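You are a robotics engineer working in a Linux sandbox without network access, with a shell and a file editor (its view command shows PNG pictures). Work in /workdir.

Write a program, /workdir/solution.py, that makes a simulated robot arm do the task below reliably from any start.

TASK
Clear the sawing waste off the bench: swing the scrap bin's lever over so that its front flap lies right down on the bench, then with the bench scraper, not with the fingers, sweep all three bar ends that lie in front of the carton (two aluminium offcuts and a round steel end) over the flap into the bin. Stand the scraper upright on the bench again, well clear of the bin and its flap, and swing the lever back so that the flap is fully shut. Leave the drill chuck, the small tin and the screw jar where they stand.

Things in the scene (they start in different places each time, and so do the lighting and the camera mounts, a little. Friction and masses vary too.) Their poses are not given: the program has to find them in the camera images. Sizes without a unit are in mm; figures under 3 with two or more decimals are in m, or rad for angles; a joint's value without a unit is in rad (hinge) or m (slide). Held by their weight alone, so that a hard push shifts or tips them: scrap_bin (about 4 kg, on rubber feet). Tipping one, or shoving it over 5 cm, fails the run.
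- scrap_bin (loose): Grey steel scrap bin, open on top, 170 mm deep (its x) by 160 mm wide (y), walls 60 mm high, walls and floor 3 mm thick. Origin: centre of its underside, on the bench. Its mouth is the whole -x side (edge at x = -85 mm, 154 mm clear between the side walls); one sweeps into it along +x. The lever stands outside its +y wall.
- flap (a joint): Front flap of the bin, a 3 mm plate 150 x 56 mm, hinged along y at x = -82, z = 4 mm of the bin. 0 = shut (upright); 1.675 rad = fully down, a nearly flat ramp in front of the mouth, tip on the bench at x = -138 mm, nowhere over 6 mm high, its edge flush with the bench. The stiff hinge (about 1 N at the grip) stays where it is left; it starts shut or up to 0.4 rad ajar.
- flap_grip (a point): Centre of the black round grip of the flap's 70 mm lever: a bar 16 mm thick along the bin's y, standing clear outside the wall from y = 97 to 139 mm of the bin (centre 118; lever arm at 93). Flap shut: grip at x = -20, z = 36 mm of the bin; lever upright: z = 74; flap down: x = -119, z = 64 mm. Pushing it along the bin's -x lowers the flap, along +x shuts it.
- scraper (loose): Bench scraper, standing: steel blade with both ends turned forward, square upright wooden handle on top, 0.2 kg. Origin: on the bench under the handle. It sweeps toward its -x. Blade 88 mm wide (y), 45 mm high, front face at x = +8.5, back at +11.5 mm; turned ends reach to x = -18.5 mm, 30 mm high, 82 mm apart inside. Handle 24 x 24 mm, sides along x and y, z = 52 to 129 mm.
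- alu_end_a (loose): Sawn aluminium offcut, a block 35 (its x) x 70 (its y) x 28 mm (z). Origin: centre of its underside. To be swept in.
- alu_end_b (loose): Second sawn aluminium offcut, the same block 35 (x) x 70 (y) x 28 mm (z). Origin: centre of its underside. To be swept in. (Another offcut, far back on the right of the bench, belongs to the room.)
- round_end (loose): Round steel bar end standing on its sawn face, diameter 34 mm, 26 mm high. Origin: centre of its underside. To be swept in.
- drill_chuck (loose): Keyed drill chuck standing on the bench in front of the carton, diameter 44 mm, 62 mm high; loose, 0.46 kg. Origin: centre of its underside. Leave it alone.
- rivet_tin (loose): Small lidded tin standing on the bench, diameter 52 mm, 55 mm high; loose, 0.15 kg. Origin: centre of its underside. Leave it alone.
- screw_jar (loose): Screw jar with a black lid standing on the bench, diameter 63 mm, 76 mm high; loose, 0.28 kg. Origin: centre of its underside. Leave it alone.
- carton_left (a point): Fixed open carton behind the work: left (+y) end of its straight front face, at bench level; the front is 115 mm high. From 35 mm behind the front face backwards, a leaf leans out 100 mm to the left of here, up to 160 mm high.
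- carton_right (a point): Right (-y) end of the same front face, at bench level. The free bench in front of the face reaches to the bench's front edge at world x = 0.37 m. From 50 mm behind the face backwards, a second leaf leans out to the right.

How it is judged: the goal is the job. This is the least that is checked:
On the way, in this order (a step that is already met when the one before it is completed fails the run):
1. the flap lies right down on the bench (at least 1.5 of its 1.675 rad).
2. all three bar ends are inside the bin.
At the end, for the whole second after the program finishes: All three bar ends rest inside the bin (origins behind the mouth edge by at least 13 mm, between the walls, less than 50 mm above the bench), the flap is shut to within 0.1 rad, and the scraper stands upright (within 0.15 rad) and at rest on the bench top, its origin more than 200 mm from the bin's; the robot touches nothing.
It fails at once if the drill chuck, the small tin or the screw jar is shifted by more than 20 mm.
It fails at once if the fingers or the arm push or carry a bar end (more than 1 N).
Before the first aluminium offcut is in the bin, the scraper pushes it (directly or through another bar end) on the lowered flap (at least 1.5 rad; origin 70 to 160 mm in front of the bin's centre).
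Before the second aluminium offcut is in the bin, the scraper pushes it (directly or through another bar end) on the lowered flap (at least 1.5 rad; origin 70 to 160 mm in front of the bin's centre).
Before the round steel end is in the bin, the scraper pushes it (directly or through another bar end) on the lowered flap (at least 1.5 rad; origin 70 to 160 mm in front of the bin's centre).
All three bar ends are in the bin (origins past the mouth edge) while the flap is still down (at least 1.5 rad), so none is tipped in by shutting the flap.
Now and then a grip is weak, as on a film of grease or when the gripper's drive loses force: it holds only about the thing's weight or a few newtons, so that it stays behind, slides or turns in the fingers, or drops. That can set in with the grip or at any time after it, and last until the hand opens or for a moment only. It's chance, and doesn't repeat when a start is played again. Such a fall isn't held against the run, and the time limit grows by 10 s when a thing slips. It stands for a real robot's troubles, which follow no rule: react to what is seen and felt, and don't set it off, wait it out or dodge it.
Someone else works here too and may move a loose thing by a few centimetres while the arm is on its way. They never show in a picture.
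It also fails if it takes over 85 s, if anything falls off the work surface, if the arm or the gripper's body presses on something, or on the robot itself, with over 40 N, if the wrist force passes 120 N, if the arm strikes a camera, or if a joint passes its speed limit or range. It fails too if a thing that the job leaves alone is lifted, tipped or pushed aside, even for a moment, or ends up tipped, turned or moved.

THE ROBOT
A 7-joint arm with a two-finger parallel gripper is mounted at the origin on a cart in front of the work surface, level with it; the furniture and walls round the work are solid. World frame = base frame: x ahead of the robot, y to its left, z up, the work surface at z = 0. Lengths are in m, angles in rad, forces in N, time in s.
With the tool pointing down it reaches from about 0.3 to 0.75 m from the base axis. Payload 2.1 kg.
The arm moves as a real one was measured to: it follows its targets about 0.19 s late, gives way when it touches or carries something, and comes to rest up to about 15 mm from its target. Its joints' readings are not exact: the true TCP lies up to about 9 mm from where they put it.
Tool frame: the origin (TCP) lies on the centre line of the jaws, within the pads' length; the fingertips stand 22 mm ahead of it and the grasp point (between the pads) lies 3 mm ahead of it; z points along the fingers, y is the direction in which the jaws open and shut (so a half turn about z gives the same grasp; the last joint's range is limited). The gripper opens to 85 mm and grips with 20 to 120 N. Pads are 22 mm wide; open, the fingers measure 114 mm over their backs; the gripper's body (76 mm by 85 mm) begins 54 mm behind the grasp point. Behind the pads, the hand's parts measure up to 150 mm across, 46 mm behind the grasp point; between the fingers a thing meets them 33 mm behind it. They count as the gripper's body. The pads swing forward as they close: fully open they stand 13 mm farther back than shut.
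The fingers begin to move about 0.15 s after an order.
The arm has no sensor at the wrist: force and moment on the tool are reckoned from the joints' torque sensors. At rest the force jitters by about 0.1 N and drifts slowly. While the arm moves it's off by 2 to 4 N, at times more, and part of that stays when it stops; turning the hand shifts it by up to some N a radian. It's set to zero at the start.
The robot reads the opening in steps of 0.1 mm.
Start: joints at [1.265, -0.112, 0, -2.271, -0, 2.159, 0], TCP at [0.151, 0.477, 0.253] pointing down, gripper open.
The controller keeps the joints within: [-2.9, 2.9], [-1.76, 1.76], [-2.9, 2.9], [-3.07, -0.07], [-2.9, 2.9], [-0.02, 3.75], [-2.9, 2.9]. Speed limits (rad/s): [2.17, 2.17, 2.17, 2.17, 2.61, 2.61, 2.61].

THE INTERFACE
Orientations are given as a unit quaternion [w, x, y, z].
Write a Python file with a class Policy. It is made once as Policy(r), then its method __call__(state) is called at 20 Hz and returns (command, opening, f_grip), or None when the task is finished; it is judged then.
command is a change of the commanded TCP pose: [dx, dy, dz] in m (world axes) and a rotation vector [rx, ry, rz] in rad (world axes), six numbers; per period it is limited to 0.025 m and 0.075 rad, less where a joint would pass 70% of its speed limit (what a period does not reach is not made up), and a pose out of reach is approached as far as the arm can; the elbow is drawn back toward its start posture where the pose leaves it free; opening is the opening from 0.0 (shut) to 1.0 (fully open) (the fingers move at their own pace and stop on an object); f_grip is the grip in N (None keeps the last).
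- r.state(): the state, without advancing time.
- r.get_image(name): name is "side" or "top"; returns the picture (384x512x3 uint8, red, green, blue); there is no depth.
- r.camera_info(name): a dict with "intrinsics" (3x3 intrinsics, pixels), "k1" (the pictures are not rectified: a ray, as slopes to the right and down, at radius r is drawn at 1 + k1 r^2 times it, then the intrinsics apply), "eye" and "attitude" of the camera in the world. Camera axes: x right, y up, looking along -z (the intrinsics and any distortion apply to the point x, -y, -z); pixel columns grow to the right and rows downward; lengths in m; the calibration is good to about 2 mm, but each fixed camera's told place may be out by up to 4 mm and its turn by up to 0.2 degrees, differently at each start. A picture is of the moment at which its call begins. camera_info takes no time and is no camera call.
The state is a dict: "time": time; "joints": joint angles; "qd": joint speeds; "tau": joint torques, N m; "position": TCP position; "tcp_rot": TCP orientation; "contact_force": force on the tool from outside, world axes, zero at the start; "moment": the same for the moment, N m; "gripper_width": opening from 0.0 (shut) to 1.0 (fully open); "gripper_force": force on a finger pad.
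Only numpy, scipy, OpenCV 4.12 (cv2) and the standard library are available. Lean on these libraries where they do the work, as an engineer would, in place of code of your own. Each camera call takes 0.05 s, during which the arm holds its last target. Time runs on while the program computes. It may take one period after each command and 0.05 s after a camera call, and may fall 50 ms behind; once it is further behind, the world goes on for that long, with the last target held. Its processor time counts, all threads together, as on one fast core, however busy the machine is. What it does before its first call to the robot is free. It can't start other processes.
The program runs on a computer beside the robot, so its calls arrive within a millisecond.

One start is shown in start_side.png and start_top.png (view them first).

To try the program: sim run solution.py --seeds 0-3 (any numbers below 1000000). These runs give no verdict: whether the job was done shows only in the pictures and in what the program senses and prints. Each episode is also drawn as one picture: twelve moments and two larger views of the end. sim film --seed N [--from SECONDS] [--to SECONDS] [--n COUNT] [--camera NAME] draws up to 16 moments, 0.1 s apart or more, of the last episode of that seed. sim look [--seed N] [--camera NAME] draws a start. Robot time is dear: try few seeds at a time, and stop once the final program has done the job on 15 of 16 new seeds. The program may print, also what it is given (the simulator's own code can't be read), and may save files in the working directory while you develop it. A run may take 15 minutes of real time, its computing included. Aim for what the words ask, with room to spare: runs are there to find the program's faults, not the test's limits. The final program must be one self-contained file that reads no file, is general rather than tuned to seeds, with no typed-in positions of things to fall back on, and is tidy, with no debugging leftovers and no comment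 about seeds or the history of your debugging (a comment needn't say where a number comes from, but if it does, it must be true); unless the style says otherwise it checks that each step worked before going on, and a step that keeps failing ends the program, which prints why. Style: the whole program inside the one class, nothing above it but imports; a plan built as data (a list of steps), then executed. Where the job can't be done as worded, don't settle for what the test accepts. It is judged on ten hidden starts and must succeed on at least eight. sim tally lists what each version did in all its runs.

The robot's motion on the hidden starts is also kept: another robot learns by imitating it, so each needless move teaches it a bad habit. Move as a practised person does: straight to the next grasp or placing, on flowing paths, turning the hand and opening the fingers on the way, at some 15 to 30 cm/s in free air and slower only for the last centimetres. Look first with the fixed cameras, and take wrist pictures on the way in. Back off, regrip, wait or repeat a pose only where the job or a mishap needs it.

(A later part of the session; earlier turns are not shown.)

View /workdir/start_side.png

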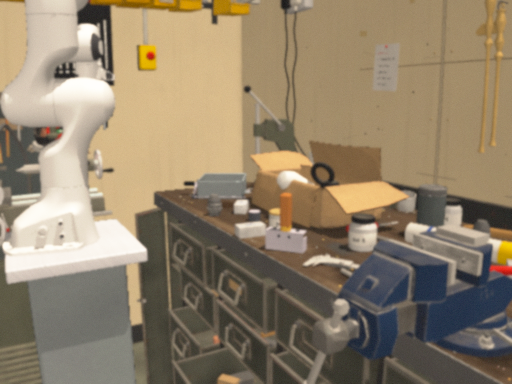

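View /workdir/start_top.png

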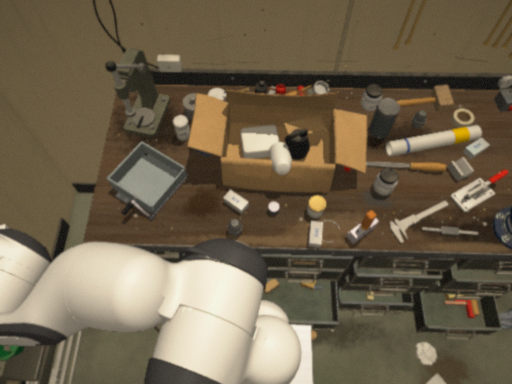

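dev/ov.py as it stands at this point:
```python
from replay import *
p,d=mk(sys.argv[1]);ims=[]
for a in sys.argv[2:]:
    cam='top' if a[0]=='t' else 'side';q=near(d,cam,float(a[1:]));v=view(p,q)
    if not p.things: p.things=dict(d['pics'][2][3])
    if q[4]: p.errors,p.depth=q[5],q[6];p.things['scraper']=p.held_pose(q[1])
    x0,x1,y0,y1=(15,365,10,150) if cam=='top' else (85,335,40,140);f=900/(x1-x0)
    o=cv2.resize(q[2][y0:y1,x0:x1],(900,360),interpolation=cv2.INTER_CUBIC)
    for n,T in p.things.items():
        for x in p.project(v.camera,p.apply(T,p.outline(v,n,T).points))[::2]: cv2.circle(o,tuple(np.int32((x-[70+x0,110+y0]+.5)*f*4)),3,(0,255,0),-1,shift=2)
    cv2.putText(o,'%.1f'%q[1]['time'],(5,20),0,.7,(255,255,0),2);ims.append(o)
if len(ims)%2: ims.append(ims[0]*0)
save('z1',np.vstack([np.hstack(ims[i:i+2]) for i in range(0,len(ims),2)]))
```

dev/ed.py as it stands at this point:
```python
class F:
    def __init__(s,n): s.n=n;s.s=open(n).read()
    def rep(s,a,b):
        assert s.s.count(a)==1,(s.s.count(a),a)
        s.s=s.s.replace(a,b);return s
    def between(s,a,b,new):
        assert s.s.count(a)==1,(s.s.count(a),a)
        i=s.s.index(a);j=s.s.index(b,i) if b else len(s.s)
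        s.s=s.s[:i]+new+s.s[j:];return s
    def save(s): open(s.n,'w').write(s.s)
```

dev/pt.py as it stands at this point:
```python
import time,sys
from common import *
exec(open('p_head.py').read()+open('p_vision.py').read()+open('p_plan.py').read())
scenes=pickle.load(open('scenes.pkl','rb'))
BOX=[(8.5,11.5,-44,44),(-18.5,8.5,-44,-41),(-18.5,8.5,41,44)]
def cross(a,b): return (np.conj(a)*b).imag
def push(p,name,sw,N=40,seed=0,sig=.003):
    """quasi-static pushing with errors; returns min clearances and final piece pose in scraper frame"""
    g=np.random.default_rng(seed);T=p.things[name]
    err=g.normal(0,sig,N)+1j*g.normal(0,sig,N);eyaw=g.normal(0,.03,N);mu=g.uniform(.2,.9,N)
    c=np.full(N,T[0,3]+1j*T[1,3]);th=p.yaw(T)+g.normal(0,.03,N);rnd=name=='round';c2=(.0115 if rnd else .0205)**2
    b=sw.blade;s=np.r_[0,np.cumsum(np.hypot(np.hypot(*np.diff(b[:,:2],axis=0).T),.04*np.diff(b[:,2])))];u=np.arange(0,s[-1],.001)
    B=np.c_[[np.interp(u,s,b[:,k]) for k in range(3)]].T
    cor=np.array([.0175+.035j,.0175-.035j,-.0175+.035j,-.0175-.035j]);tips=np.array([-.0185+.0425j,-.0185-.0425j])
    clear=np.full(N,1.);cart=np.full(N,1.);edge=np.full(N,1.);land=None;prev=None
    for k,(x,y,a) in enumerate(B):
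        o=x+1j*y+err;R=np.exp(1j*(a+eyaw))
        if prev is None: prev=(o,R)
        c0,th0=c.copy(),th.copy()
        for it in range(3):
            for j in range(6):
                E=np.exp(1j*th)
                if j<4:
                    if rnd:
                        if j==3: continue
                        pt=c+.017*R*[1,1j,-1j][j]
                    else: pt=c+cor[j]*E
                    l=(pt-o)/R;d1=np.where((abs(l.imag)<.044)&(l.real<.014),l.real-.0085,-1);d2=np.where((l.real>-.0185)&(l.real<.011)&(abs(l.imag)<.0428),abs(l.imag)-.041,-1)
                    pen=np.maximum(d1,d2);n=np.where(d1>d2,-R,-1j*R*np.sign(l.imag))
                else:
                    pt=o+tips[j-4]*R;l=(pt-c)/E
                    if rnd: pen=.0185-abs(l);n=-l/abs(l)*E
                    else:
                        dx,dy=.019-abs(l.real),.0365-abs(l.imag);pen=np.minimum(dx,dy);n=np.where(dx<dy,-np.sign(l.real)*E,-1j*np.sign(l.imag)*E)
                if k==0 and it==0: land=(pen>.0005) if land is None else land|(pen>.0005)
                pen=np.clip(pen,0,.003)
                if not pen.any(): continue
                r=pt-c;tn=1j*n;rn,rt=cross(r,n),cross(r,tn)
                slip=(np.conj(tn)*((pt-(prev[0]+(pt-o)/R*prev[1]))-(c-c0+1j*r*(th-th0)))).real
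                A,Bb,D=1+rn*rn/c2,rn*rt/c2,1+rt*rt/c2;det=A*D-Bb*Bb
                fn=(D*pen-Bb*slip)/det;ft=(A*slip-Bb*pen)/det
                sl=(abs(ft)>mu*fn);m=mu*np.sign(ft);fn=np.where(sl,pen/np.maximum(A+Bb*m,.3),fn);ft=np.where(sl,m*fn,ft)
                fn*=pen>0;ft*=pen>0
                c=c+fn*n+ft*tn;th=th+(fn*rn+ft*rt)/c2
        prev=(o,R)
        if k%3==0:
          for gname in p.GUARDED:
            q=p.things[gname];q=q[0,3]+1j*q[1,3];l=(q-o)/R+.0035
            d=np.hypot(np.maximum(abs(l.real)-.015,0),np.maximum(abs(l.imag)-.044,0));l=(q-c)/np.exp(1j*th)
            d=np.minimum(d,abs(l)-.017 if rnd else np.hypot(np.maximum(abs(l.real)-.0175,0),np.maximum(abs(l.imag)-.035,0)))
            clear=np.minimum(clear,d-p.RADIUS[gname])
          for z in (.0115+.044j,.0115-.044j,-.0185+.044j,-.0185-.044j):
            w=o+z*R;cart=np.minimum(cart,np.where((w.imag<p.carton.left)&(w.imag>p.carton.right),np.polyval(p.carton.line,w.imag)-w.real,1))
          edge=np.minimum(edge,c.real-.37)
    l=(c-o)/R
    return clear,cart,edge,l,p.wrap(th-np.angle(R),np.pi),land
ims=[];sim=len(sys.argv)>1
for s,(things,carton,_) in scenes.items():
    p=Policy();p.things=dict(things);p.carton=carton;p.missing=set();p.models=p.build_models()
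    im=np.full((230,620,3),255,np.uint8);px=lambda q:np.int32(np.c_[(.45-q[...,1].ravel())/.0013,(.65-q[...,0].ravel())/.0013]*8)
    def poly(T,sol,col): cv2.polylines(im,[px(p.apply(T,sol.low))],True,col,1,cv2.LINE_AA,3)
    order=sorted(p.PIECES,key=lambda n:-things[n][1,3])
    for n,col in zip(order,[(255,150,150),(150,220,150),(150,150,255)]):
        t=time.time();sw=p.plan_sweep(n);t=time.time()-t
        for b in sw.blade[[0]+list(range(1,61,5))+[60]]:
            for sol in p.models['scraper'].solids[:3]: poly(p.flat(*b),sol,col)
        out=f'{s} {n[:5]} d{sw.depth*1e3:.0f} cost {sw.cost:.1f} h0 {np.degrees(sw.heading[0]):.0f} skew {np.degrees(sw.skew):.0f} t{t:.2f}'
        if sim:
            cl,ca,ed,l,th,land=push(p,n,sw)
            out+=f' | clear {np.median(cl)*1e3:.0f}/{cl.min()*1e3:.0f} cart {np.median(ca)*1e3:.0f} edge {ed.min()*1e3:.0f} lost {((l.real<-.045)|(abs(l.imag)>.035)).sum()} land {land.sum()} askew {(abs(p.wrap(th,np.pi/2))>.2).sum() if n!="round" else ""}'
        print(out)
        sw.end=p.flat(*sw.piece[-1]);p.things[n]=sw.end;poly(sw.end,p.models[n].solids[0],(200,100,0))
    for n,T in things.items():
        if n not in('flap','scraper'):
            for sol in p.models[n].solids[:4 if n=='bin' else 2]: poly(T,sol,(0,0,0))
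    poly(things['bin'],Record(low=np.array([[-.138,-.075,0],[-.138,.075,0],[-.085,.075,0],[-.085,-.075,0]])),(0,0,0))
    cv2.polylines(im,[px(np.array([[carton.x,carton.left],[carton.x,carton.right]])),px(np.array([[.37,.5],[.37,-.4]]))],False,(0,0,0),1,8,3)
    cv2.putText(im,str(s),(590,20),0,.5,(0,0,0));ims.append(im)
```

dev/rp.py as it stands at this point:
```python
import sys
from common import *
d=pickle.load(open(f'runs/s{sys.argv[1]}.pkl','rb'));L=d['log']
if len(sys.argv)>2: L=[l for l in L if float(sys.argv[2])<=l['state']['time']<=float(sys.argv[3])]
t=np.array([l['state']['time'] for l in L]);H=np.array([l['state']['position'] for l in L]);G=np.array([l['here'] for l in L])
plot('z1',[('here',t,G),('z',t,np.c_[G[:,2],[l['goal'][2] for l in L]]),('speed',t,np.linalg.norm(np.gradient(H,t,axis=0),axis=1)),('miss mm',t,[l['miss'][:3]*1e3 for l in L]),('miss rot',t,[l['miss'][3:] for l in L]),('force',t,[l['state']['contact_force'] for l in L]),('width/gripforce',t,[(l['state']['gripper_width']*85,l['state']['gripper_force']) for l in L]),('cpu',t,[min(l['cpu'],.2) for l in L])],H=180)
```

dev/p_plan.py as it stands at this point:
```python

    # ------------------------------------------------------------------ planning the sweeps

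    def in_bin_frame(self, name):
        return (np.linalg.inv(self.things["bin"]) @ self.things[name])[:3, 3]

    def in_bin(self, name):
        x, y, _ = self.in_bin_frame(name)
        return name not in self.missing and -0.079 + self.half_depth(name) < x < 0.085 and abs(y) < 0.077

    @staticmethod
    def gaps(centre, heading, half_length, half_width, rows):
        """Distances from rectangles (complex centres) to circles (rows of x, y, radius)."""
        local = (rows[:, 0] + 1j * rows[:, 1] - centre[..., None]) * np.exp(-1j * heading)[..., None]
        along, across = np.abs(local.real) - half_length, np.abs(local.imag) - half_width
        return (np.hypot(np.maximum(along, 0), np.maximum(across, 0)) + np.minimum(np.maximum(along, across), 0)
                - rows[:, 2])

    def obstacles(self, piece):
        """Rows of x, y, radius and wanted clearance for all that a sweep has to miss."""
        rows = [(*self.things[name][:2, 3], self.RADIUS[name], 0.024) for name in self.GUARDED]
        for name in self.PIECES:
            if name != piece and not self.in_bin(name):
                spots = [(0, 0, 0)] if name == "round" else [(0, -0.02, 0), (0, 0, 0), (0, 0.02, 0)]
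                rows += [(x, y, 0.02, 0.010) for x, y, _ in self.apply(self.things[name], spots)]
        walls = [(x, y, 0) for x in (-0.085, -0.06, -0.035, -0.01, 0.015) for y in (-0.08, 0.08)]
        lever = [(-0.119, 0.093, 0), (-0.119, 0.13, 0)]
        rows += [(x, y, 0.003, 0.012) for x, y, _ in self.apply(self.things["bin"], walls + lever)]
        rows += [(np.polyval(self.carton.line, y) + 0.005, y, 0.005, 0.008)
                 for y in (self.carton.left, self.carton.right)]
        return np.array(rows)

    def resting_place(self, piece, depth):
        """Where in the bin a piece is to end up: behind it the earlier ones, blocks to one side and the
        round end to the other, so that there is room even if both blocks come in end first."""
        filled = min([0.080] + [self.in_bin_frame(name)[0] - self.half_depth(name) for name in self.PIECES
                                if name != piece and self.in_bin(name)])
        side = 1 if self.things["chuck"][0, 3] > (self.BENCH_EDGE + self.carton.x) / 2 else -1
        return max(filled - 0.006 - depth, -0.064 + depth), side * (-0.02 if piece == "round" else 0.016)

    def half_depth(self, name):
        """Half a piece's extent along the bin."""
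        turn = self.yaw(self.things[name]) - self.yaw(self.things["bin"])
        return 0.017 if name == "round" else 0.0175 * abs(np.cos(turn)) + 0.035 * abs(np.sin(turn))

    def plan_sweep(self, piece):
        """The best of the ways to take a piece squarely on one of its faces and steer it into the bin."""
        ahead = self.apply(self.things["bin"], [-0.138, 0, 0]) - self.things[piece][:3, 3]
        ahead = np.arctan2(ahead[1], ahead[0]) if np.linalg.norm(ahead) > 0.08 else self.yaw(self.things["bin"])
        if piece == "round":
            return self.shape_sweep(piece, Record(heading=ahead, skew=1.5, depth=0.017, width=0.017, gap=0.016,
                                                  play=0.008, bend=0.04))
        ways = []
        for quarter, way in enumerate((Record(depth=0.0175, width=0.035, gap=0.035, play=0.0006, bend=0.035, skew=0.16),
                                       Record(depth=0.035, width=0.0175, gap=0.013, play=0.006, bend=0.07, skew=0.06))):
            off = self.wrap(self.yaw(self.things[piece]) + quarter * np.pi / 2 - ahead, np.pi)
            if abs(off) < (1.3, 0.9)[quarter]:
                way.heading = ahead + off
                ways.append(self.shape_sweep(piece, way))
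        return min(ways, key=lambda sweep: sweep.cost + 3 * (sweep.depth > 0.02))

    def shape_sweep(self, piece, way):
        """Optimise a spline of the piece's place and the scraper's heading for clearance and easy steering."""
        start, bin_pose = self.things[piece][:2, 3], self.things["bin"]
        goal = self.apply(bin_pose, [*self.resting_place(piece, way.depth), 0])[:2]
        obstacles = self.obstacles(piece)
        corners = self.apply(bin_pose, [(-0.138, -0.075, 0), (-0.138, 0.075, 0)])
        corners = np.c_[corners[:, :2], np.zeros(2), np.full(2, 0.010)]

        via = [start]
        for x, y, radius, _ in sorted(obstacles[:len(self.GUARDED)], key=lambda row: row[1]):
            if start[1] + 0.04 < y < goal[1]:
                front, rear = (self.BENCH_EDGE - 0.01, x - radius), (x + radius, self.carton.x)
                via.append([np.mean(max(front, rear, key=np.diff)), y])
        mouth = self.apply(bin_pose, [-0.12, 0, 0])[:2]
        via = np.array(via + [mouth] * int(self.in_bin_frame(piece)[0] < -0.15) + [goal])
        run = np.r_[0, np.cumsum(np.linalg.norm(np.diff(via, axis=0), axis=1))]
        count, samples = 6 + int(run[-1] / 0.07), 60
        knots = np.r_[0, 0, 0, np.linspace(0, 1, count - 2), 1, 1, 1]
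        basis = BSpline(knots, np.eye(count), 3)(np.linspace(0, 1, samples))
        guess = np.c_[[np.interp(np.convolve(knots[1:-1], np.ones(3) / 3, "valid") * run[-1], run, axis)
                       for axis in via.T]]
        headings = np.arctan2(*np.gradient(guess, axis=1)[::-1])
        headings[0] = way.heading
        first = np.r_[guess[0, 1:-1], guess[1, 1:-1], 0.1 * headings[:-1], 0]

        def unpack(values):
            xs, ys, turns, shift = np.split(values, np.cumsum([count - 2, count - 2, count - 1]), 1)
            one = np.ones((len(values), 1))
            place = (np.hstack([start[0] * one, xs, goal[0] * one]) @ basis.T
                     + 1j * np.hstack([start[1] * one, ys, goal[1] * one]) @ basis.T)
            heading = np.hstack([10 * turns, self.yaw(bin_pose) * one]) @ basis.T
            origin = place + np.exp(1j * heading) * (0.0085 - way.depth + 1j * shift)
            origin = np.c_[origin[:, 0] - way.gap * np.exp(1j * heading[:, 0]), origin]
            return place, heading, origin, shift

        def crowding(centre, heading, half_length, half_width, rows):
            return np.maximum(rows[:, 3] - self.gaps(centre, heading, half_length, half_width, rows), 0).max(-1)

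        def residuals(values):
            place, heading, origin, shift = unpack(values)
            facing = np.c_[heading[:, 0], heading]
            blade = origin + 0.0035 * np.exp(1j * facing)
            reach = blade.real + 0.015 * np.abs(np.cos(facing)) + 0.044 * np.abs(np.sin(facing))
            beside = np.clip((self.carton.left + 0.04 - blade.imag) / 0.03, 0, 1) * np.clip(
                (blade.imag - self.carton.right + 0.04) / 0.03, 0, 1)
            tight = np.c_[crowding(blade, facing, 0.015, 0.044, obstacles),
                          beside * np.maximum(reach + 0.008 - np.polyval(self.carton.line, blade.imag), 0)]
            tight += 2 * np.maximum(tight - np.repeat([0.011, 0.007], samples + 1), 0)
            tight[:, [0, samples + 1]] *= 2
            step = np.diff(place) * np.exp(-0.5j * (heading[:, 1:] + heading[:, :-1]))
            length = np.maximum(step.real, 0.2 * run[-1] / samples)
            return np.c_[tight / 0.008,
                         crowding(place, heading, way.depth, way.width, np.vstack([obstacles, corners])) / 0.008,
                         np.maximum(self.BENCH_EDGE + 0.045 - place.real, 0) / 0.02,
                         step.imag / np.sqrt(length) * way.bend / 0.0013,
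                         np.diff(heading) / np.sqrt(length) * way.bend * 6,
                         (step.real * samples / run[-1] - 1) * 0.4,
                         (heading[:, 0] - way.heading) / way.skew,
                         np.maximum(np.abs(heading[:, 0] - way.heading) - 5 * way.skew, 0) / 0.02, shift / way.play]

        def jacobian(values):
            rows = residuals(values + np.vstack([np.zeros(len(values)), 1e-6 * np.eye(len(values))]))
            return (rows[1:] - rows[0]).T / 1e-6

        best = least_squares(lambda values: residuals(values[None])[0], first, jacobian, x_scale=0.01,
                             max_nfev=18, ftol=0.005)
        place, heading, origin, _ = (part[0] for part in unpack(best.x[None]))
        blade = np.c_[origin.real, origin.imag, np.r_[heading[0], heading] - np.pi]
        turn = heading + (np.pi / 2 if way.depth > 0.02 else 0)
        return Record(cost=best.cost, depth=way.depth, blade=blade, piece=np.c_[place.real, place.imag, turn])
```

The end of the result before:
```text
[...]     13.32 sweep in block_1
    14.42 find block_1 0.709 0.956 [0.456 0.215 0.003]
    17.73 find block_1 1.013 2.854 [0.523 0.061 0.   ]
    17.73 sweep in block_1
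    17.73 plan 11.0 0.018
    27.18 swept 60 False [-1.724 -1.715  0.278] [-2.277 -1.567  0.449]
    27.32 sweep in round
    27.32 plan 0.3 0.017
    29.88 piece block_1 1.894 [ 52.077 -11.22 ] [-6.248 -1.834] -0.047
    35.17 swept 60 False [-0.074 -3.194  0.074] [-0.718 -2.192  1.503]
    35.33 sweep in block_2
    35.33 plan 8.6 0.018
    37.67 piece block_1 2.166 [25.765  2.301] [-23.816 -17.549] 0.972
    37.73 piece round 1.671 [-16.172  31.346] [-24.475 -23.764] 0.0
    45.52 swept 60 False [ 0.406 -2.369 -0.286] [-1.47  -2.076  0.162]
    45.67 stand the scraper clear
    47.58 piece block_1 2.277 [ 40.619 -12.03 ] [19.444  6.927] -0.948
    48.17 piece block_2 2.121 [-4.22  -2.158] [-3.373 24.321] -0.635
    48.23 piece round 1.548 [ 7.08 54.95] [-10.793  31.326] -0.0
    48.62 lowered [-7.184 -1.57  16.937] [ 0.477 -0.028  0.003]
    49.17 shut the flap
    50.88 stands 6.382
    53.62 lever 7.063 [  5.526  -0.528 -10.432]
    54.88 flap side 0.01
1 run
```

```bash
cd /workdir/dev && python3 ov.py 301 t0 s7.5 t8.4 s12.6 t17.7 t29.9 t37.8 t48.2; python3 - <<'E'
import pickle,numpy as np
d=pickle.load(open('runs/s301.pkl','rb'))
for n in d['notes']:
    t=float(n.split()[0])
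    if 'block_1' in n and 5<t<15: print(n)
for l in d['log'][::3]:
    if 11.3<l['state']['time']<13.5: print(round(l['state']['time'],1),l['goal'].round(3),l['here'].round(3),np.round(l['state']['contact_force']))
print(d['carton'])
for q in d['pics']:
    if q[0]=='top' and 'block_1' in q[3] and (q[1]['time']<1.5 or 9<q[1]['time']<10 or 17.5<q[1]['time']<19): T=q[3]['block_1'];print(q[1]['time'],T[:2,3],np.arctan2(T[1,0],T[0,0]))
E
```

View /workdir/pics/z1.png

```text
6.27 rev side block_1 0.85 1.216 2.699
6.27 reloc side block_1 1.216 2.699 2.073 False [19.067 15.054] -0.088
6.87 rev side block_1 0.85 1.417 2.699
6.87 reloc side block_1 1.417 2.699 2.345 True [19.814 15.224] -0.09
7.47 rev side block_1 0.89 2.354 2.699
8.07 rev side block_1 0.89 2.391 2.699
8.37 rev top block_1 1.0 2.69 3.033
8.67 rev side block_1 0.89 2.354 2.699
8.97 rev top block_1 0.77 2.969 3.033
9.27 rev side block_1 0.89 2.371 2.699
9.87 sweep in block_1
10.27 rev side block_1 0.89 2.384 2.699
10.57 rev top block_1 0.83 2.834 3.033
10.87 rev side block_1 0.89 2.391 2.699
11.17 rev top block_1 1.0 2.661 3.033
11.47 rev side block_1 0.63 2.229 2.699
13.32 sweep in block_1
14.42 find block_1 0.709 0.956 [0.456 0.215 0.003]
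11.5 [ 0.49  -0.065  0.057 -1.291  0.     0.   ] [ 0.47  -0.133  0.071] [ 2.  2. -3.]
11.6 [ 0.499 -0.032  0.049 -1.317  0.     0.   ] [ 0.477 -0.102  0.069] [ 2.  0. -0.]
11.8 [ 0.509  0.003  0.044 -1.345  0.     0.   ] [ 0.487 -0.057  0.056] [-1.  2. -1.]
12.0 [ 0.513  0.018  0.039 -1.356  0.     0.   ] [ 0.495 -0.025  0.047] [-1.  1. -4.]
12.2 [ 0.513  0.02   0.021 -1.358  0.     0.   ] [0.51  0.013 0.042] [ 1.  2. -1.]
12.4 [ 0.513  0.02   0.01  -1.358  0.     0.   ] [0.515 0.026 0.031] [0. 3. 1.]
12.5 [ 0.513  0.02   0.006 -1.358  0.     0.   ] [0.515 0.026 0.03 ] [-6.  4. 17.]
12.7 [ 0.513  0.02   0.006 -1.358  0.     0.   ] [0.514 0.026 0.029] [-8.  6. 25.]
12.9 [ 0.513  0.02   0.006 -1.358  0.     0.   ] [0.514 0.026 0.029] [-11.   7.  30.]
13.1 [ 0.513  0.02   0.006 -1.358  0.     0.   ] [0.514 0.025 0.029] [-12.   8.  32.]
13.2 [ 0.516  0.018  0.01  -1.358  0.     0.   ] [0.514 0.025 0.029] [-12.  10.  32.]
13.4 [ 0.514  0.025  0.042 -1.358  0.     0.   ] [0.515 0.025 0.029] [-11.   9.  27.]
namespace(x=np.float64(0.5562990444526077), line=(np.float32(0.03629818), np.float32(0.5588399)), right=np.float64(-0.23599999999999977), left=np.float64(0.09600000000000053))
0.9667 [0.50515538 0.04778651] 0.4821135833511967
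9.9167 [0.52496938 0.06301075] 0.39196842340919463
17.725 [0.52496938 0.06301075] 0.39196842340919463
17.975 [0.52295559 0.06061374] 0.48815649864307
18.575 [0.52295559 0.06061374] 0.48815649864307
```

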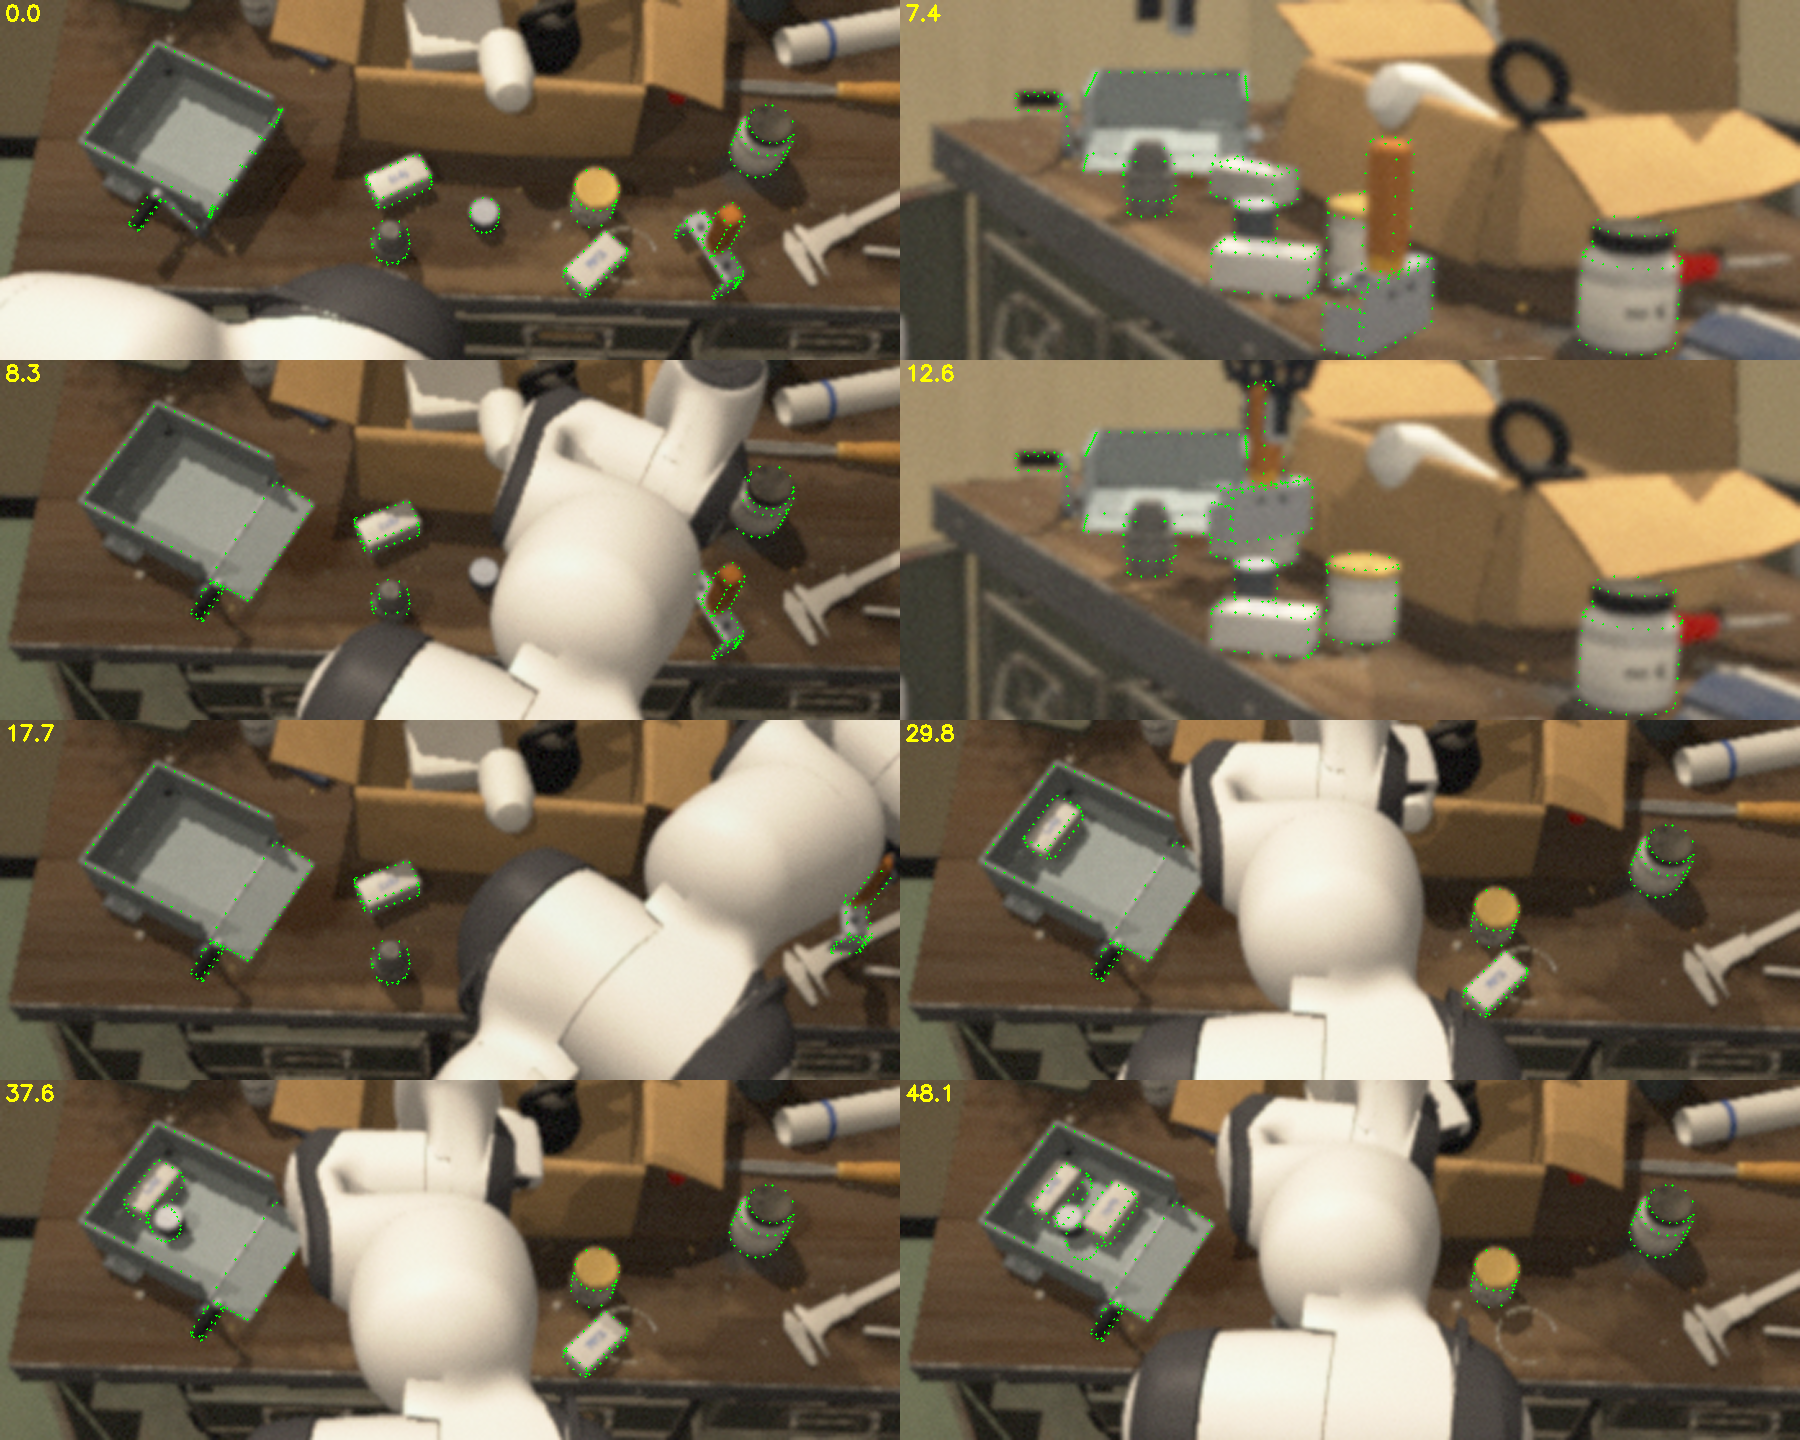

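```bash
cd /workdir/dev && python3 - <<'E'
from ed import F
F('pt.py').rep("    p=Policy();p.things=dict(things);","""    if len(sys.argv)>2:
        P=Policy();g=np.random.default_rng(s+1000*int(sys.argv[2]));things=dict(things);A=max(P.PIECES[:2],key=lambda n:things[n][1,3])
        while 1:
            dd=g.uniform(.015,.036)*np.exp(2j*np.pi*g.random());T=P.pose((dd.real,dd.imag,0))@things[A]
            rows=np.array([(*things[n][:2,3],P.RADIUS[n]) for n in('round','chuck')]);cs=P.apply(T,[(x,y,0) for x in(-.0175,.0175) for y in(-.035,.035)])
            if P.gaps(np.array(T[0,3]+1j*T[1,3]),np.array(P.yaw(T)),.0175,.035,rows).min()>.005 and (np.polyval(carton.line,cs[:,1])-cs[:,0]).min()>.004 and cs[:,0].min()>.37: break
        things[A]=T
    p=Policy();p.things=dict(things);""").save()
E
cat > pts.sh <<'X'
for k in 1 2 3; do OMP_NUM_THREADS=1 python3 pt.py 1 $k > pt$k.log & done; OMP_NUM_THREADS=1 python3 pt.py 1 > pt0.log; wait
python3 - <<'E'
import re,numpy as np
for fs in([0],[1,2,3]):
    L=[f'[{k}] '+l for k in fs for l in open(f'/workdir/dev/pt{k}.log').read().splitlines()]
    R=np.array([[float(x) for x in re.search(r'cost (\S+).*clear (\S+)/(\S+) cart (\S+) edge (\S+) lost (\S+) land (\S+)',l).groups()] for l in L]);n=len(L)/3
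    print('per scene: median touch',(R[:,1]<0).sum()/n,'any touch',(R[:,2]<0).sum()/n,'carton<-3',(R[:,3]<-3).sum()/n,'lost',R[:,5].sum()/40/n,'land',R[:,6].sum()/40/n)
for k,n,sg in((1,'clear',1),(3,'cart',1),(4,'edge',1),(5,'lost',-1),(6,'land',-1)):
    print(n);[print('  ',L[i]) for i in np.argsort(sg*R[:,k])[:7]]
E
X
sed -i 's/ h0 {np.degrees(sw.heading\[0\]):.0f} skew {np.degrees(sw.skew):.0f}/ h0 {np.degrees(sw.blade[0,2])+180:.0f}/' pt.py; bash pts.sh
```

```text
per scene: median touch 0.0 any touch 0.020833333333333332 carton<-3 0.0 lost 0.0 land 0.0
per scene: median touch 0.027777777777777776 any touch 0.10416666666666667 carton<-3 0.0 lost 0.003211805555555556 land 0.004774305555555556
clear
   [2] 256 block d18 cost 442.1 h0 15 t0.03 | clear -22/-22 cart 23 edge 110 lost 0 land 0 askew 34
   [2] 16 block d18 cost 6.2 h0 38 t0.12 | clear -13/-21 cart 72 edge 50 lost 5 land 0 askew 28
   [2] 204 block d18 cost 6.8 h0 11 t0.13 | clear -6/-22 cart 90 edge 66 lost 17 land 0 askew 17
   [2] 25 block d18 cost 54.8 h0 117 t0.05 | clear -1/-7 cart 20 edge 82 lost 0 land 0 askew 40
   [3] 227 block d18 cost 18.8 h0 43 t0.06 | clear -1/-5 cart 85 edge 42 lost 0 land 0 askew 24
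   [1] 25 block d18 cost 36.4 h0 78 t0.06 | clear -1/-7 cart 6 edge 75 lost 0 land 0 askew 2
   [1] 31 block d18 cost 5.8 h0 9 t0.09 | clear -1/-16 cart 89 edge 69 lost 7 land 0 askew 7
cart
   [3] 236 block d18 cost 9.3 h0 79 t0.03 | clear 22/15 cart -3 edge 137 lost 0 land 0 askew 9
   [1] 236 block d18 cost 6.0 h0 83 t0.03 | clear 24/17 cart -1 edge 139 lost 0 land 0 askew 2
   [3] 28 block d18 cost 13.8 h0 31 t0.12 | clear 17/10 cart -1 edge 109 lost 0 land 0 askew 1
   [1] 211 block d18 cost 6.0 h0 79 t0.06 | clear 18/12 cart -0 edge 128 lost 0 land 0 askew 2
   [3] 3 block d18 cost 7.3 h0 85 t0.04 | clear 29/23 cart -0 edge 118 lost 0 land 0 askew 17
   [2] 4 block d35 cost 13.7 h0 128 t0.08 | clear 12/3 cart 1 edge 95 lost 0 land 0 askew 1
   [2] 230 block d18 cost 20.8 h0 118 t0.06 | clear 6/2 cart 1 edge 113 lost 0 land 0 askew 0
edge
   [3] 29 block d18 cost 11.9 h0 51 t0.09 | clear 15/10 cart 6 edge 20 lost 0 land 0 askew 1
   [1] 29 block d18 cost 11.9 h0 51 t0.07 | clear 15/10 cart 6 edge 20 lost 0 land 0 askew 1
   [2] 29 block d18 cost 11.9 h0 51 t0.08 | clear 15/10 cart 6 edge 20 lost 0 land 0 askew 1
   [1] 11 block d18 cost 2.9 h0 74 t0.06 | clear 19/14 cart 5 edge 23 lost 0 land 0 askew 0
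   [3] 11 block d18 cost 2.9 h0 74 t0.05 | clear 19/14 cart 5 edge 23 lost 0 land 0 askew 0
   [1] 247 block d35 cost 4.3 h0 108 t0.09 | clear 20/15 cart 6 edge 23 lost 0 land 0 askew 0
   [3] 227 block d18 cost 4.7 h0 66 t0.06 | clear 14/10 cart 86 edge 23 lost 0 land 0 askew 0
lost
   [2] 204 block d18 cost 6.8 h0 11 t0.13 | clear -6/-22 cart 90 edge 66 lost 17 land 0 askew 17
   [3] 251 block d18 cost 5.2 h0 6 t0.11 | clear -0/-16 cart 90 edge 68 lost 7 land 0 askew 10
   [1] 31 block d18 cost 5.8 h0 9 t0.09 | clear -1/-16 cart 89 edge 69 lost 7 land 0 askew 7
   [2] 16 block d18 cost 6.2 h0 38 t0.12 | clear -13/-21 cart 72 edge 50 lost 5 land 0 askew 28
   [3] 14 block d18 cost 4.9 h0 11 t0.09 | clear 3/-9 cart 91 edge 63 lost 1 land 0 askew 0
   [3] 260 round d17 cost 0.2 h0 107 t0.04 | clear 24/19 cart 55 edge 36 lost 0 land 0 askew 
   [3] 260 block d35 cost 1.5 h0 93 t0.04 | clear 21/17 cart 94 edge 34 lost 0 land 0 askew 0
land
   [1] 13 block d35 cost 31.0 h0 92 t0.05 | clear 12/5 cart 10 edge 100 lost 0 land 30 askew 0
   [1] 21 block d35 cost 17.2 h0 94 t0.06 | clear 19/13 cart 5 edge 159 lost 0 land 11 askew 0
   [3] 214 block d35 cost 6.6 h0 93 t0.03 | clear 23/16 cart 3 edge 154 lost 0 land 4 askew 0
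   [3] 205 block d35 cost 24.1 h0 71 t0.04 | clear 11/6 cart 87 edge 70 lost 0 land 2 askew 0
   [3] 21 block d35 cost 6.3 h0 93 t0.04 | clear 23/17 cart 3 edge 142 lost 0 land 2 askew 0
   [1] 231 block d35 cost 12.4 h0 80 t0.04 | clear 13/9 cart 80 edge 82 lost 0 land 2 askew 0
   [1] 205 block d35 cost 11.6 h0 69 t0.05 | clear 14/9 cart 84 edge 75 lost 0 land 2 askew 0
```

```bash
cd /workdir/dev && cat > pv2.py <<'E'
import sys
cases=[tuple(map(int,a.split(':'))) for a in sys.argv[1:]];sys.argv=sys.argv[:1]
src=open('pt.py').read();exec(src[:src.index('ims=[];sim')])
ims=[]
for k,s in cases:
    things,carton,_=scenes[s];P=Policy();g=np.random.default_rng(s+1000*k);things=dict(things);A=max(P.PIECES[:2],key=lambda n:things[n][1,3])
    while k:
        dd=g.uniform(.015,.036)*np.exp(2j*np.pi*g.random());T=P.pose((dd.real,dd.imag,0))@things[A]
        rows=np.array([(*things[n][:2,3],P.RADIUS[n]) for n in('round','chuck')]);cs=P.apply(T,[(x,y,0) for x in(-.0175,.0175) for y in(-.035,.035)])
        if P.gaps(np.array(T[0,3]+1j*T[1,3]),np.array(P.yaw(T)),.0175,.035,rows).min()>.005 and (np.polyval(carton.line,cs[:,1])-cs[:,0]).min()>.004 and cs[:,0].min()>.37: things[A]=T;break
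    p=P;p.things=things;p.carton=carton;p.missing=set();p.models=p.build_models();alls=[];f=p.shape_sweep
    p.shape_sweep=lambda *a:(alls.append(f(*a)),alls[-1])[1];best=p.plan_sweep(A)
    im=np.full((340,450,3),255,np.uint8);px=lambda q:np.int32(np.c_[(.25-q[...,1].ravel())/.0008,(.58-q[...,0].ravel())/.0008]*8)
    def poly(T,sol,col): cv2.polylines(im,[px(p.apply(T,sol.low))],True,col,1,cv2.LINE_AA,3)
    for j,(sw,col) in enumerate(zip(alls,[(255,100,100),(50,190,50),(100,100,255),(200,150,0),(200,0,200)])):
        for b in sw.blade[[0,6,12,20]]:
            for sol in p.models['scraper'].solids[:3]: poly(p.flat(*b),sol,col)
        cl,ca,ed,l,th,land=push(p,A,sw);cv2.putText(im,f'{k}:{s} d{sw.depth*1e3:.0f} c{sw.cost:.1f} clr {np.median(cl)*1e3:.0f}/{cl.min()*1e3:.0f} land {land.sum()} edge {ed.min()*1e3:.0f}'+' *'*(sw is best),(5,280+14*j),0,.45,col)
    for n,T in things.items():
        if n not in('flap','scraper'):
            for sol in p.models[n].solids[:2]: poly(T,sol,(0,0,0))
    cv2.polylines(im,[px(np.array([[np.polyval(carton.line,y),y] for y in(carton.left,carton.right)])),px(np.array([[.37,.5],[.37,-.4]]))],False,(0,0,0),1,8,3);ims.append(im)
while len(ims)%4: ims.append(ims[0]*0)
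save('z1',np.vstack([np.hstack(ims[i:i+4]) for i in range(0,len(ims),4)]))
E
python3 pv2.py 2:256 2:16 2:204 2:25 3:227 1:25 1:31 3:251 3:14 1:13 1:21 3:205
```

View /workdir/pics/z1.png

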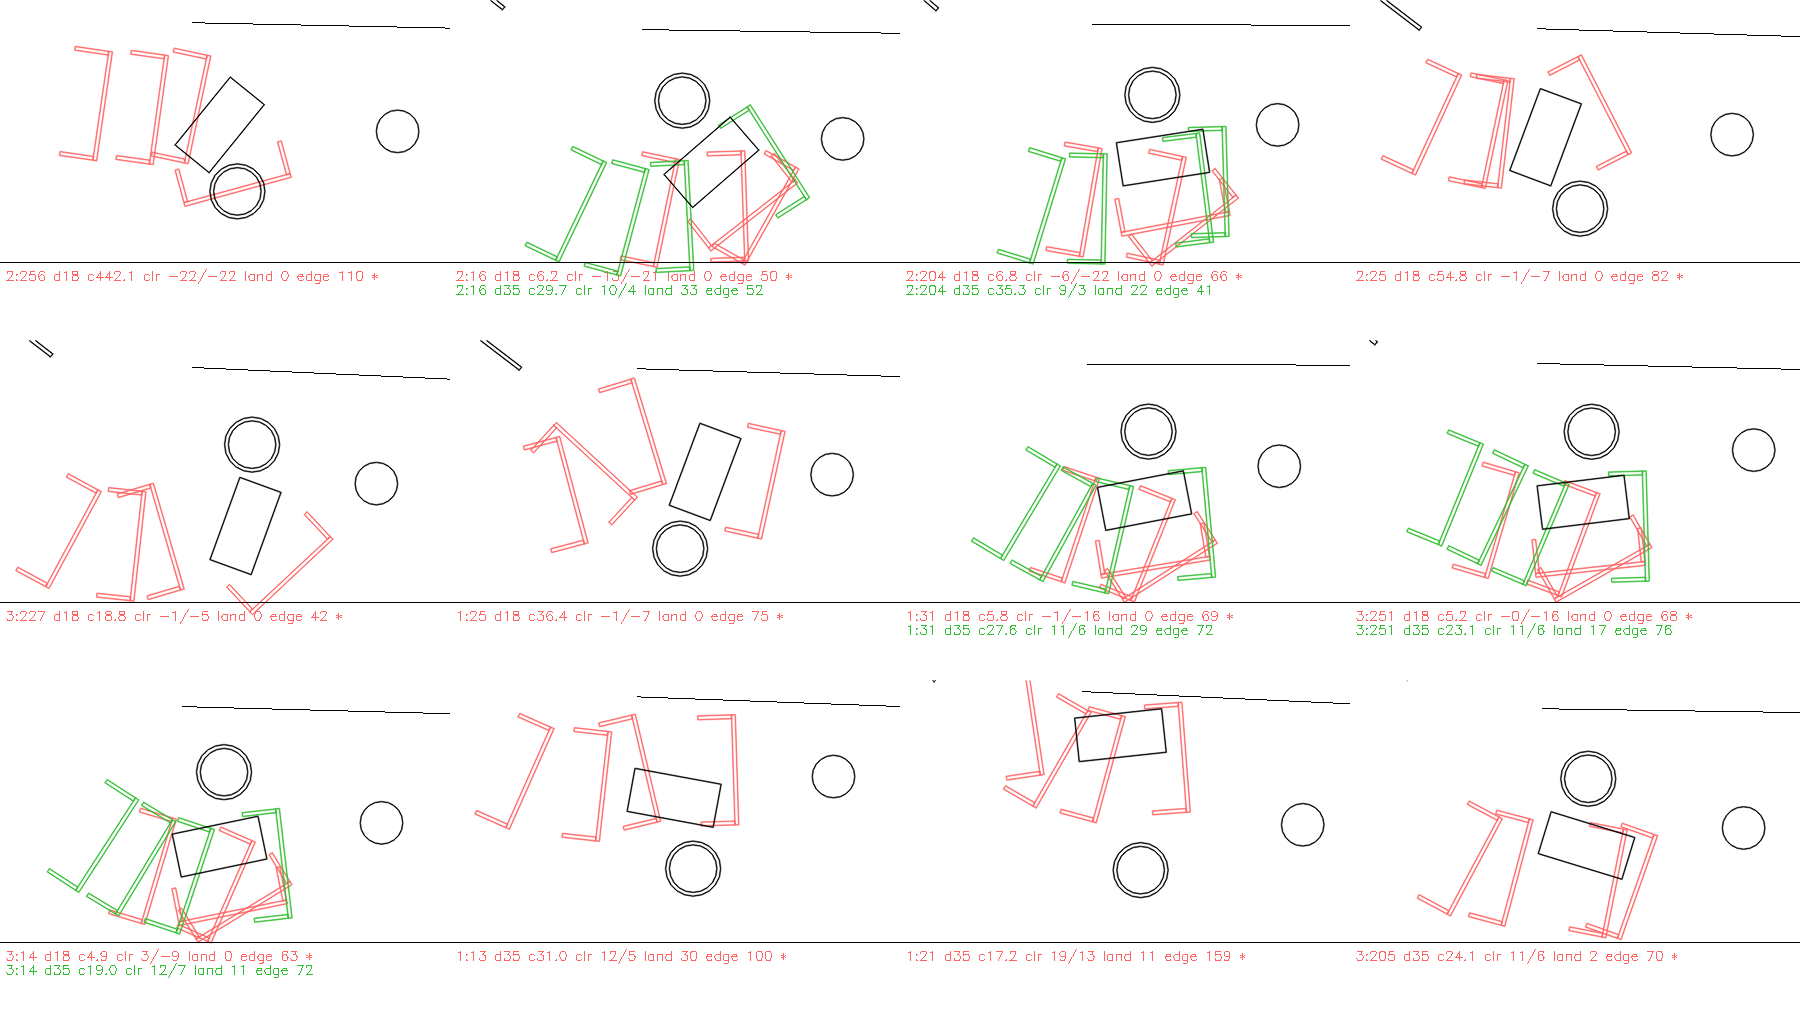

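```bash
cd /workdir/dev && cp p_plan.py p_plan_old.py && python3 - <<'E'
from ed import F
F('p_plan.py').between('''    @staticmethod
    def gaps(''','''    def obstacles''','''    @staticmethod
    def box_distance(local, half_length, half_width):
        """Signed distances of points (complex) from a rectangle round the origin."""
        along, across = np.abs(local.real) - half_length, np.abs(local.imag) - half_width
        return np.hypot(np.maximum(along, 0), np.maximum(across, 0)) + np.minimum(np.maximum(along, across), 0)

    def gaps(self, centre, heading, half_length, half_width, rows):
        """Distances from rectangles (complex centres) to circles (rows of x, y, radius)."""
        local = (rows[:, 0] + 1j * rows[:, 1] - centre[..., None]) * np.exp(-1j * heading)[..., None]
        return self.box_distance(local, half_length, half_width) - rows[:, 2]

''').between('''        if piece == "round":
            return self.shape_sweep''','''    def shape_sweep''','''        if piece == "round":
            return self.shape_sweep(piece, ahead, Record(heading=ahead, skew=1.5, depth=0.017, width=0.017, gap=0.016,
                                                         play=0.008, bend=0.04))
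        sweeps = []
        for quarter, way in enumerate((Record(depth=0.0175, width=0.035, gap=0.035, play=0.0006, bend=0.035, skew=0.16),
                                       Record(depth=0.035, width=0.0175, gap=0.013, play=0.006, bend=0.07, skew=0.06))):
            off = self.wrap(self.yaw(self.things[piece]) + quarter * np.pi / 2 - ahead, np.pi)
            if abs(off) < (1.3, 0.9)[quarter]:
                way.heading = ahead + off
                sweeps.append(self.shape_sweep(piece, way.heading, way))
                if sweeps[-1].cost > 15:
                    sweeps.append(self.shape_sweep(piece, np.pi / 2, way))
        return min(sweeps, key=lambda sweep: sweep.cost + 3 * (sweep.depth > 0.02))

''').rep("def shape_sweep(self, piece, way):","def shape_sweep(self, piece, first_heading, way):").rep("headings[0] = way.heading","headings[0] = first_heading"
).rep("0.1 * headings[:-1], 0]","0.1 * headings[:-1], 0, 0]").rep("xs, ys, turns, shift = np.split(values, np.cumsum([count - 2, count - 2, count - 1]), 1)","xs, ys, turns, shift, back = np.split(values, np.cumsum([count - 2, count - 2, count - 1, 1]), 1)"
).rep("origin[:, 0] - way.gap * np.exp(1j * heading[:, 0]), origin]\n            return place, heading, origin, shift","origin[:, :1] - (way.gap + back) * np.exp(1j * heading[:, :1]), origin]\n            return place, heading, origin, np.c_[shift / way.play, back / 0.008]"
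).rep("place, heading, origin, shift = unpack(values)","place, heading, origin, offsets = unpack(values)").rep("/ 0.02, shift / way.play]","""/ 0.02, offsets,
                         np.maximum(0.008 - self.box_distance(landing, way.depth, way.width).min(1), 0) / 0.001,
                         np.diff(heading) / np.sqrt(length) * SW * near[:, 1:]]""").rep('''            step = np.diff(place)''','''            landing = origin[:, :1] + plates * np.exp(1j * heading[:, :1]) - place[:, :1]
            landing *= np.exp(-1j * (heading[:, :1] if piece == "round" else way.heading))
            near = np.clip(1 - self.gaps(place, heading, way.depth, way.width, obstacles[:3]).min(-1) / 0.035, 0, 1)
            step = np.diff(place)''').rep('''        via = [start]
''','''        side = np.linspace(-0.0085, 0.0185, 4) + 0.041j
        plates = np.r_[side, side.conj(), np.linspace(-0.035j, 0.035j, 11) - 0.0085]

        via = [start]
''').save()
E
for SW in 0 0.5 1.0; do echo SW $SW; sed -i '/^SW=/d' pt.py; sed -i "1i SW=$SW" pt.py; bash pts.sh | head -10; done
```

```text
SW 0
per scene: median touch 0.0 any touch 0.0 carton<-3 0.0 lost 0.0 land 0.0026041666666666665
per scene: median touch 0.03125 any touch 0.08333333333333333 carton<-3 0.0 lost 0.003211805555555556 land 0.0019965277777777776
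clear
   [2] 16 block d18 cost 6.2 h0 38 t0.23 | clear -13/-21 cart 72 edge 50 lost 5 land 0 askew 28
   [2] 256 block d18 cost 79.7 h0 97 t0.16 | clear -10/-17 cart 26 edge 99 lost 0 land 0 askew 38
   [1] 246 block d18 cost 30.8 h0 29 t0.13 | clear -9/-12 cart 77 edge 77 lost 0 land 0 askew 36
   [1] 25 block d18 cost 29.9 h0 115 t0.09 | clear -8/-12 cart 17 edge 53 lost 0 land 0 askew 40
   [2] 204 block d18 cost 6.8 h0 11 t0.18 | clear -6/-22 cart 90 edge 66 lost 17 land 0 askew 17
   [2] 25 block d18 cost 45.5 h0 110 t0.15 | clear -2/-8 cart 18 edge 86 lost 0 land 0 askew 37
   [3] 227 block d18 cost 18.2 h0 43 t0.11 | clear -2/-5 cart 88 edge 52 lost 0 land 0 askew 31
SW 0.5
per scene: median touch 0.0 any touch 0.0 carton<-3 0.0 lost 0.0 land 0.00234375
per scene: median touch 0.027777777777777776 any touch 0.08680555555555555 carton<-3 0.0 lost 0.001388888888888889 land 0.0016493055555555556
clear
   [2] 16 block d18 cost 6.2 h0 38 t0.26 | clear -15/-21 cart 72 edge 49 lost 9 land 0 askew 36
   [2] 256 block d18 cost 80.0 h0 97 t0.12 | clear -10/-17 cart 26 edge 99 lost 0 land 0 askew 38
   [1] 246 block d18 cost 31.1 h0 29 t0.16 | clear -8/-12 cart 77 edge 77 lost 0 land 0 askew 36
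   [1] 25 block d18 cost 31.9 h0 111 t0.09 | clear -6/-11 cart 7 edge 85 lost 0 land 0 askew 37
   [3] 227 block d18 cost 18.3 h0 43 t0.13 | clear -2/-5 cart 86 edge 54 lost 0 land 0 askew 33
   [2] 25 block d18 cost 45.7 h0 110 t0.10 | clear -2/-8 cart 19 edge 86 lost 0 land 0 askew 37
   [2] 204 block d18 cost 30.1 h0 26 t0.26 | clear -1/-6 cart 79 edge 61 lost 0 land 0 askew 0
SW 1.0
per scene: median touch 0.0 any touch 0.0 carton<-3 0.0 lost 0.0 land 0.0031249999999999997
per scene: median touch 0.024305555555555556 any touch 0.09375 carton<-3 0.0 lost 0.0023437500000000003 land 0.0011284722222222223
clear
   [2] 16 block d18 cost 6.3 h0 38 t0.23 | clear -16/-21 cart 72 edge 49 lost 9 land 0 askew 37
   [2] 256 block d18 cost 80.1 h0 97 t0.12 | clear -10/-17 cart 26 edge 99 lost 0 land 0 askew 38
   [1] 25 block d18 cost 30.7 h0 114 t0.10 | clear -9/-13 cart 16 edge 81 lost 0 land 0 askew 40
   [1] 246 block d18 cost 31.7 h0 29 t0.10 | clear -8/-12 cart 77 edge 77 lost 0 land 0 askew 36
   [2] 204 block d18 cost 6.8 h0 11 t0.19 | clear -6/-22 cart 90 edge 69 lost 17 land 0 askew 17
   [2] 25 block d18 cost 46.5 h0 110 t0.09 | clear -2/-8 cart 19 edge 86 lost 0 land 0 askew 37
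   [3] 249 block d18 cost 30.1 h0 98 t0.10 | clear -1/-7 cart 22 edge 109 lost 0 land 0 askew 3
```

```bash
cd /workdir/dev && python3 - <<'E'
from ed import F
F('p_plan.py').rep(""",
                         np.diff(heading) / np.sqrt(length) * SW * near[:, 1:]]""","]").rep('''            near = np.clip(1 - self.gaps(place, heading, way.depth, way.width, obstacles[:3]).min(-1) / 0.035, 0, 1)
''','').rep('''        return Record(cost=best.cost, depth''','''        # A piece lags behind the blade's turns, so turning close to a guarded thing is riskier than it looks.
        near = np.clip(1 - self.gaps(place, heading, way.depth, way.width, obstacles[:3]).min(-1) / 0.035, 0, 1)
        cost = best.cost + SW * near[1:] @ np.abs(np.diff(heading)) + 3 * (way.depth > 0.02)
        return Record(cost=cost, depth''').rep("sweep.cost + 3 * (sweep.depth > 0.02))","sweep.cost)").rep("sweeps[-1].cost > 15","sweeps[-1].cost > 25").save()
E
for SW in 40 90; do echo SW $SW; sed -i '/^SW=/d' pt.py; sed -i "1i SW=$SW" pt.py; bash pts.sh > pts.out; head -10 pts.out; grep -c d35 pt0.log;  sort -k5 pt0.log | grep -v "land 0"; done
```

```text
SW 40
per scene: median touch 0.0 any touch 0.0 carton<-3 0.0 lost 0.0 land 0.0020833333333333333
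per scene: median touch 0.03125 any touch 0.09027777777777778 carton<-3 0.0 lost 0.003211805555555556 land 0.0014756944444444444
clear
   [2] 16 block d18 cost 8.2 h0 38 t0.21 | clear -13/-21 cart 72 edge 50 lost 5 land 0 askew 28
   [2] 256 block d18 cost 86.2 h0 97 t0.16 | clear -10/-17 cart 26 edge 99 lost 0 land 0 askew 38
   [1] 246 block d18 cost 40.8 h0 29 t0.09 | clear -9/-12 cart 77 edge 77 lost 0 land 0 askew 36
   [2] 204 block d18 cost 9.7 h0 11 t0.14 | clear -6/-22 cart 90 edge 66 lost 17 land 0 askew 17
   [2] 25 block d18 cost 50.6 h0 110 t0.10 | clear -2/-8 cart 18 edge 86 lost 0 land 0 askew 37
   [3] 227 block d18 cost 27.0 h0 43 t0.10 | clear -2/-5 cart 88 edge 52 lost 0 land 0 askew 31
   [1] 31 block d18 cost 8.5 h0 9 t0.13 | clear -1/-16 cart 89 edge 69 lost 7 land 0 askew 7
93
259 block d18 cost 11.0 h0 34 t0.08 | clear 21/14 cart 2 edge 127 lost 0 land 1 askew 0
216 block d18 cost 13.5 h0 36 t0.09 | clear 20/14 cart 1 edge 132 lost 0 land 1 askew 0
250 block d18 cost 14.2 h0 137 t0.04 | clear 21/14 cart 3 edge 102 lost 0 land 2 askew 0
226 block d18 cost 15.0 h0 124 t0.04 | clear 15/8 cart 3 edge 126 lost 0 land 1 askew 0
0 block d18 cost 23.6 h0 34 t0.10 | clear 17/10 cart 3 edge 110 lost 0 land 1 askew 0
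211 block d18 cost 6.5 h0 33 t0.13 | clear 19/13 cart 6 edge 121 lost 0 land 2 askew 10
SW 90
per scene: median touch 0.0 any touch 0.0 carton<-3 0.0 lost 0.0 land 0.0018229166666666665
per scene: median touch 0.03125 any touch 0.09722222222222222 carton<-3 0.0 lost 0.003211805555555556 land 0.0014756944444444444
clear
   [2] 16 block d18 cost 10.8 h0 38 t0.21 | clear -13/-21 cart 72 edge 50 lost 5 land 0 askew 28
   [2] 256 block d18 cost 94.4 h0 97 t0.17 | clear -10/-17 cart 26 edge 99 lost 0 land 0 askew 38
   [2] 204 block d18 cost 13.5 h0 11 t0.22 | clear -6/-22 cart 90 edge 66 lost 17 land 0 askew 17
   [2] 25 block d18 cost 56.9 h0 110 t0.12 | clear -2/-8 cart 18 edge 86 lost 0 land 0 askew 37
   [3] 227 block d18 cost 38.1 h0 43 t0.10 | clear -2/-5 cart 88 edge 52 lost 0 land 0 askew 31
   [1] 25 block d18 cost 38.2 h0 73 t0.12 | clear -1/-7 cart 6 edge 91 lost 0 land 0 askew 1
   [1] 246 block d18 cost 46.1 h0 71 t0.10 | clear -1/-7 cart 76 edge 70 lost 0 land 0 askew 2
96
259 block d18 cost 12.0 h0 34 t0.11 | clear 21/14 cart 2 edge 127 lost 0 land 1 askew 0
216 block d18 cost 15.3 h0 36 t0.11 | clear 20/14 cart 1 edge 132 lost 0 land 1 askew 0
250 block d18 cost 18.1 h0 137 t0.08 | clear 21/14 cart 3 edge 102 lost 0 land 2 askew 0
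226 block d18 cost 21.4 h0 124 t0.03 | clear 15/8 cart 3 edge 126 lost 0 land 1 askew 0
211 block d18 cost 6.6 h0 33 t0.10 | clear 19/13 cart 6 edge 121 lost 0 land 2 askew 10
```

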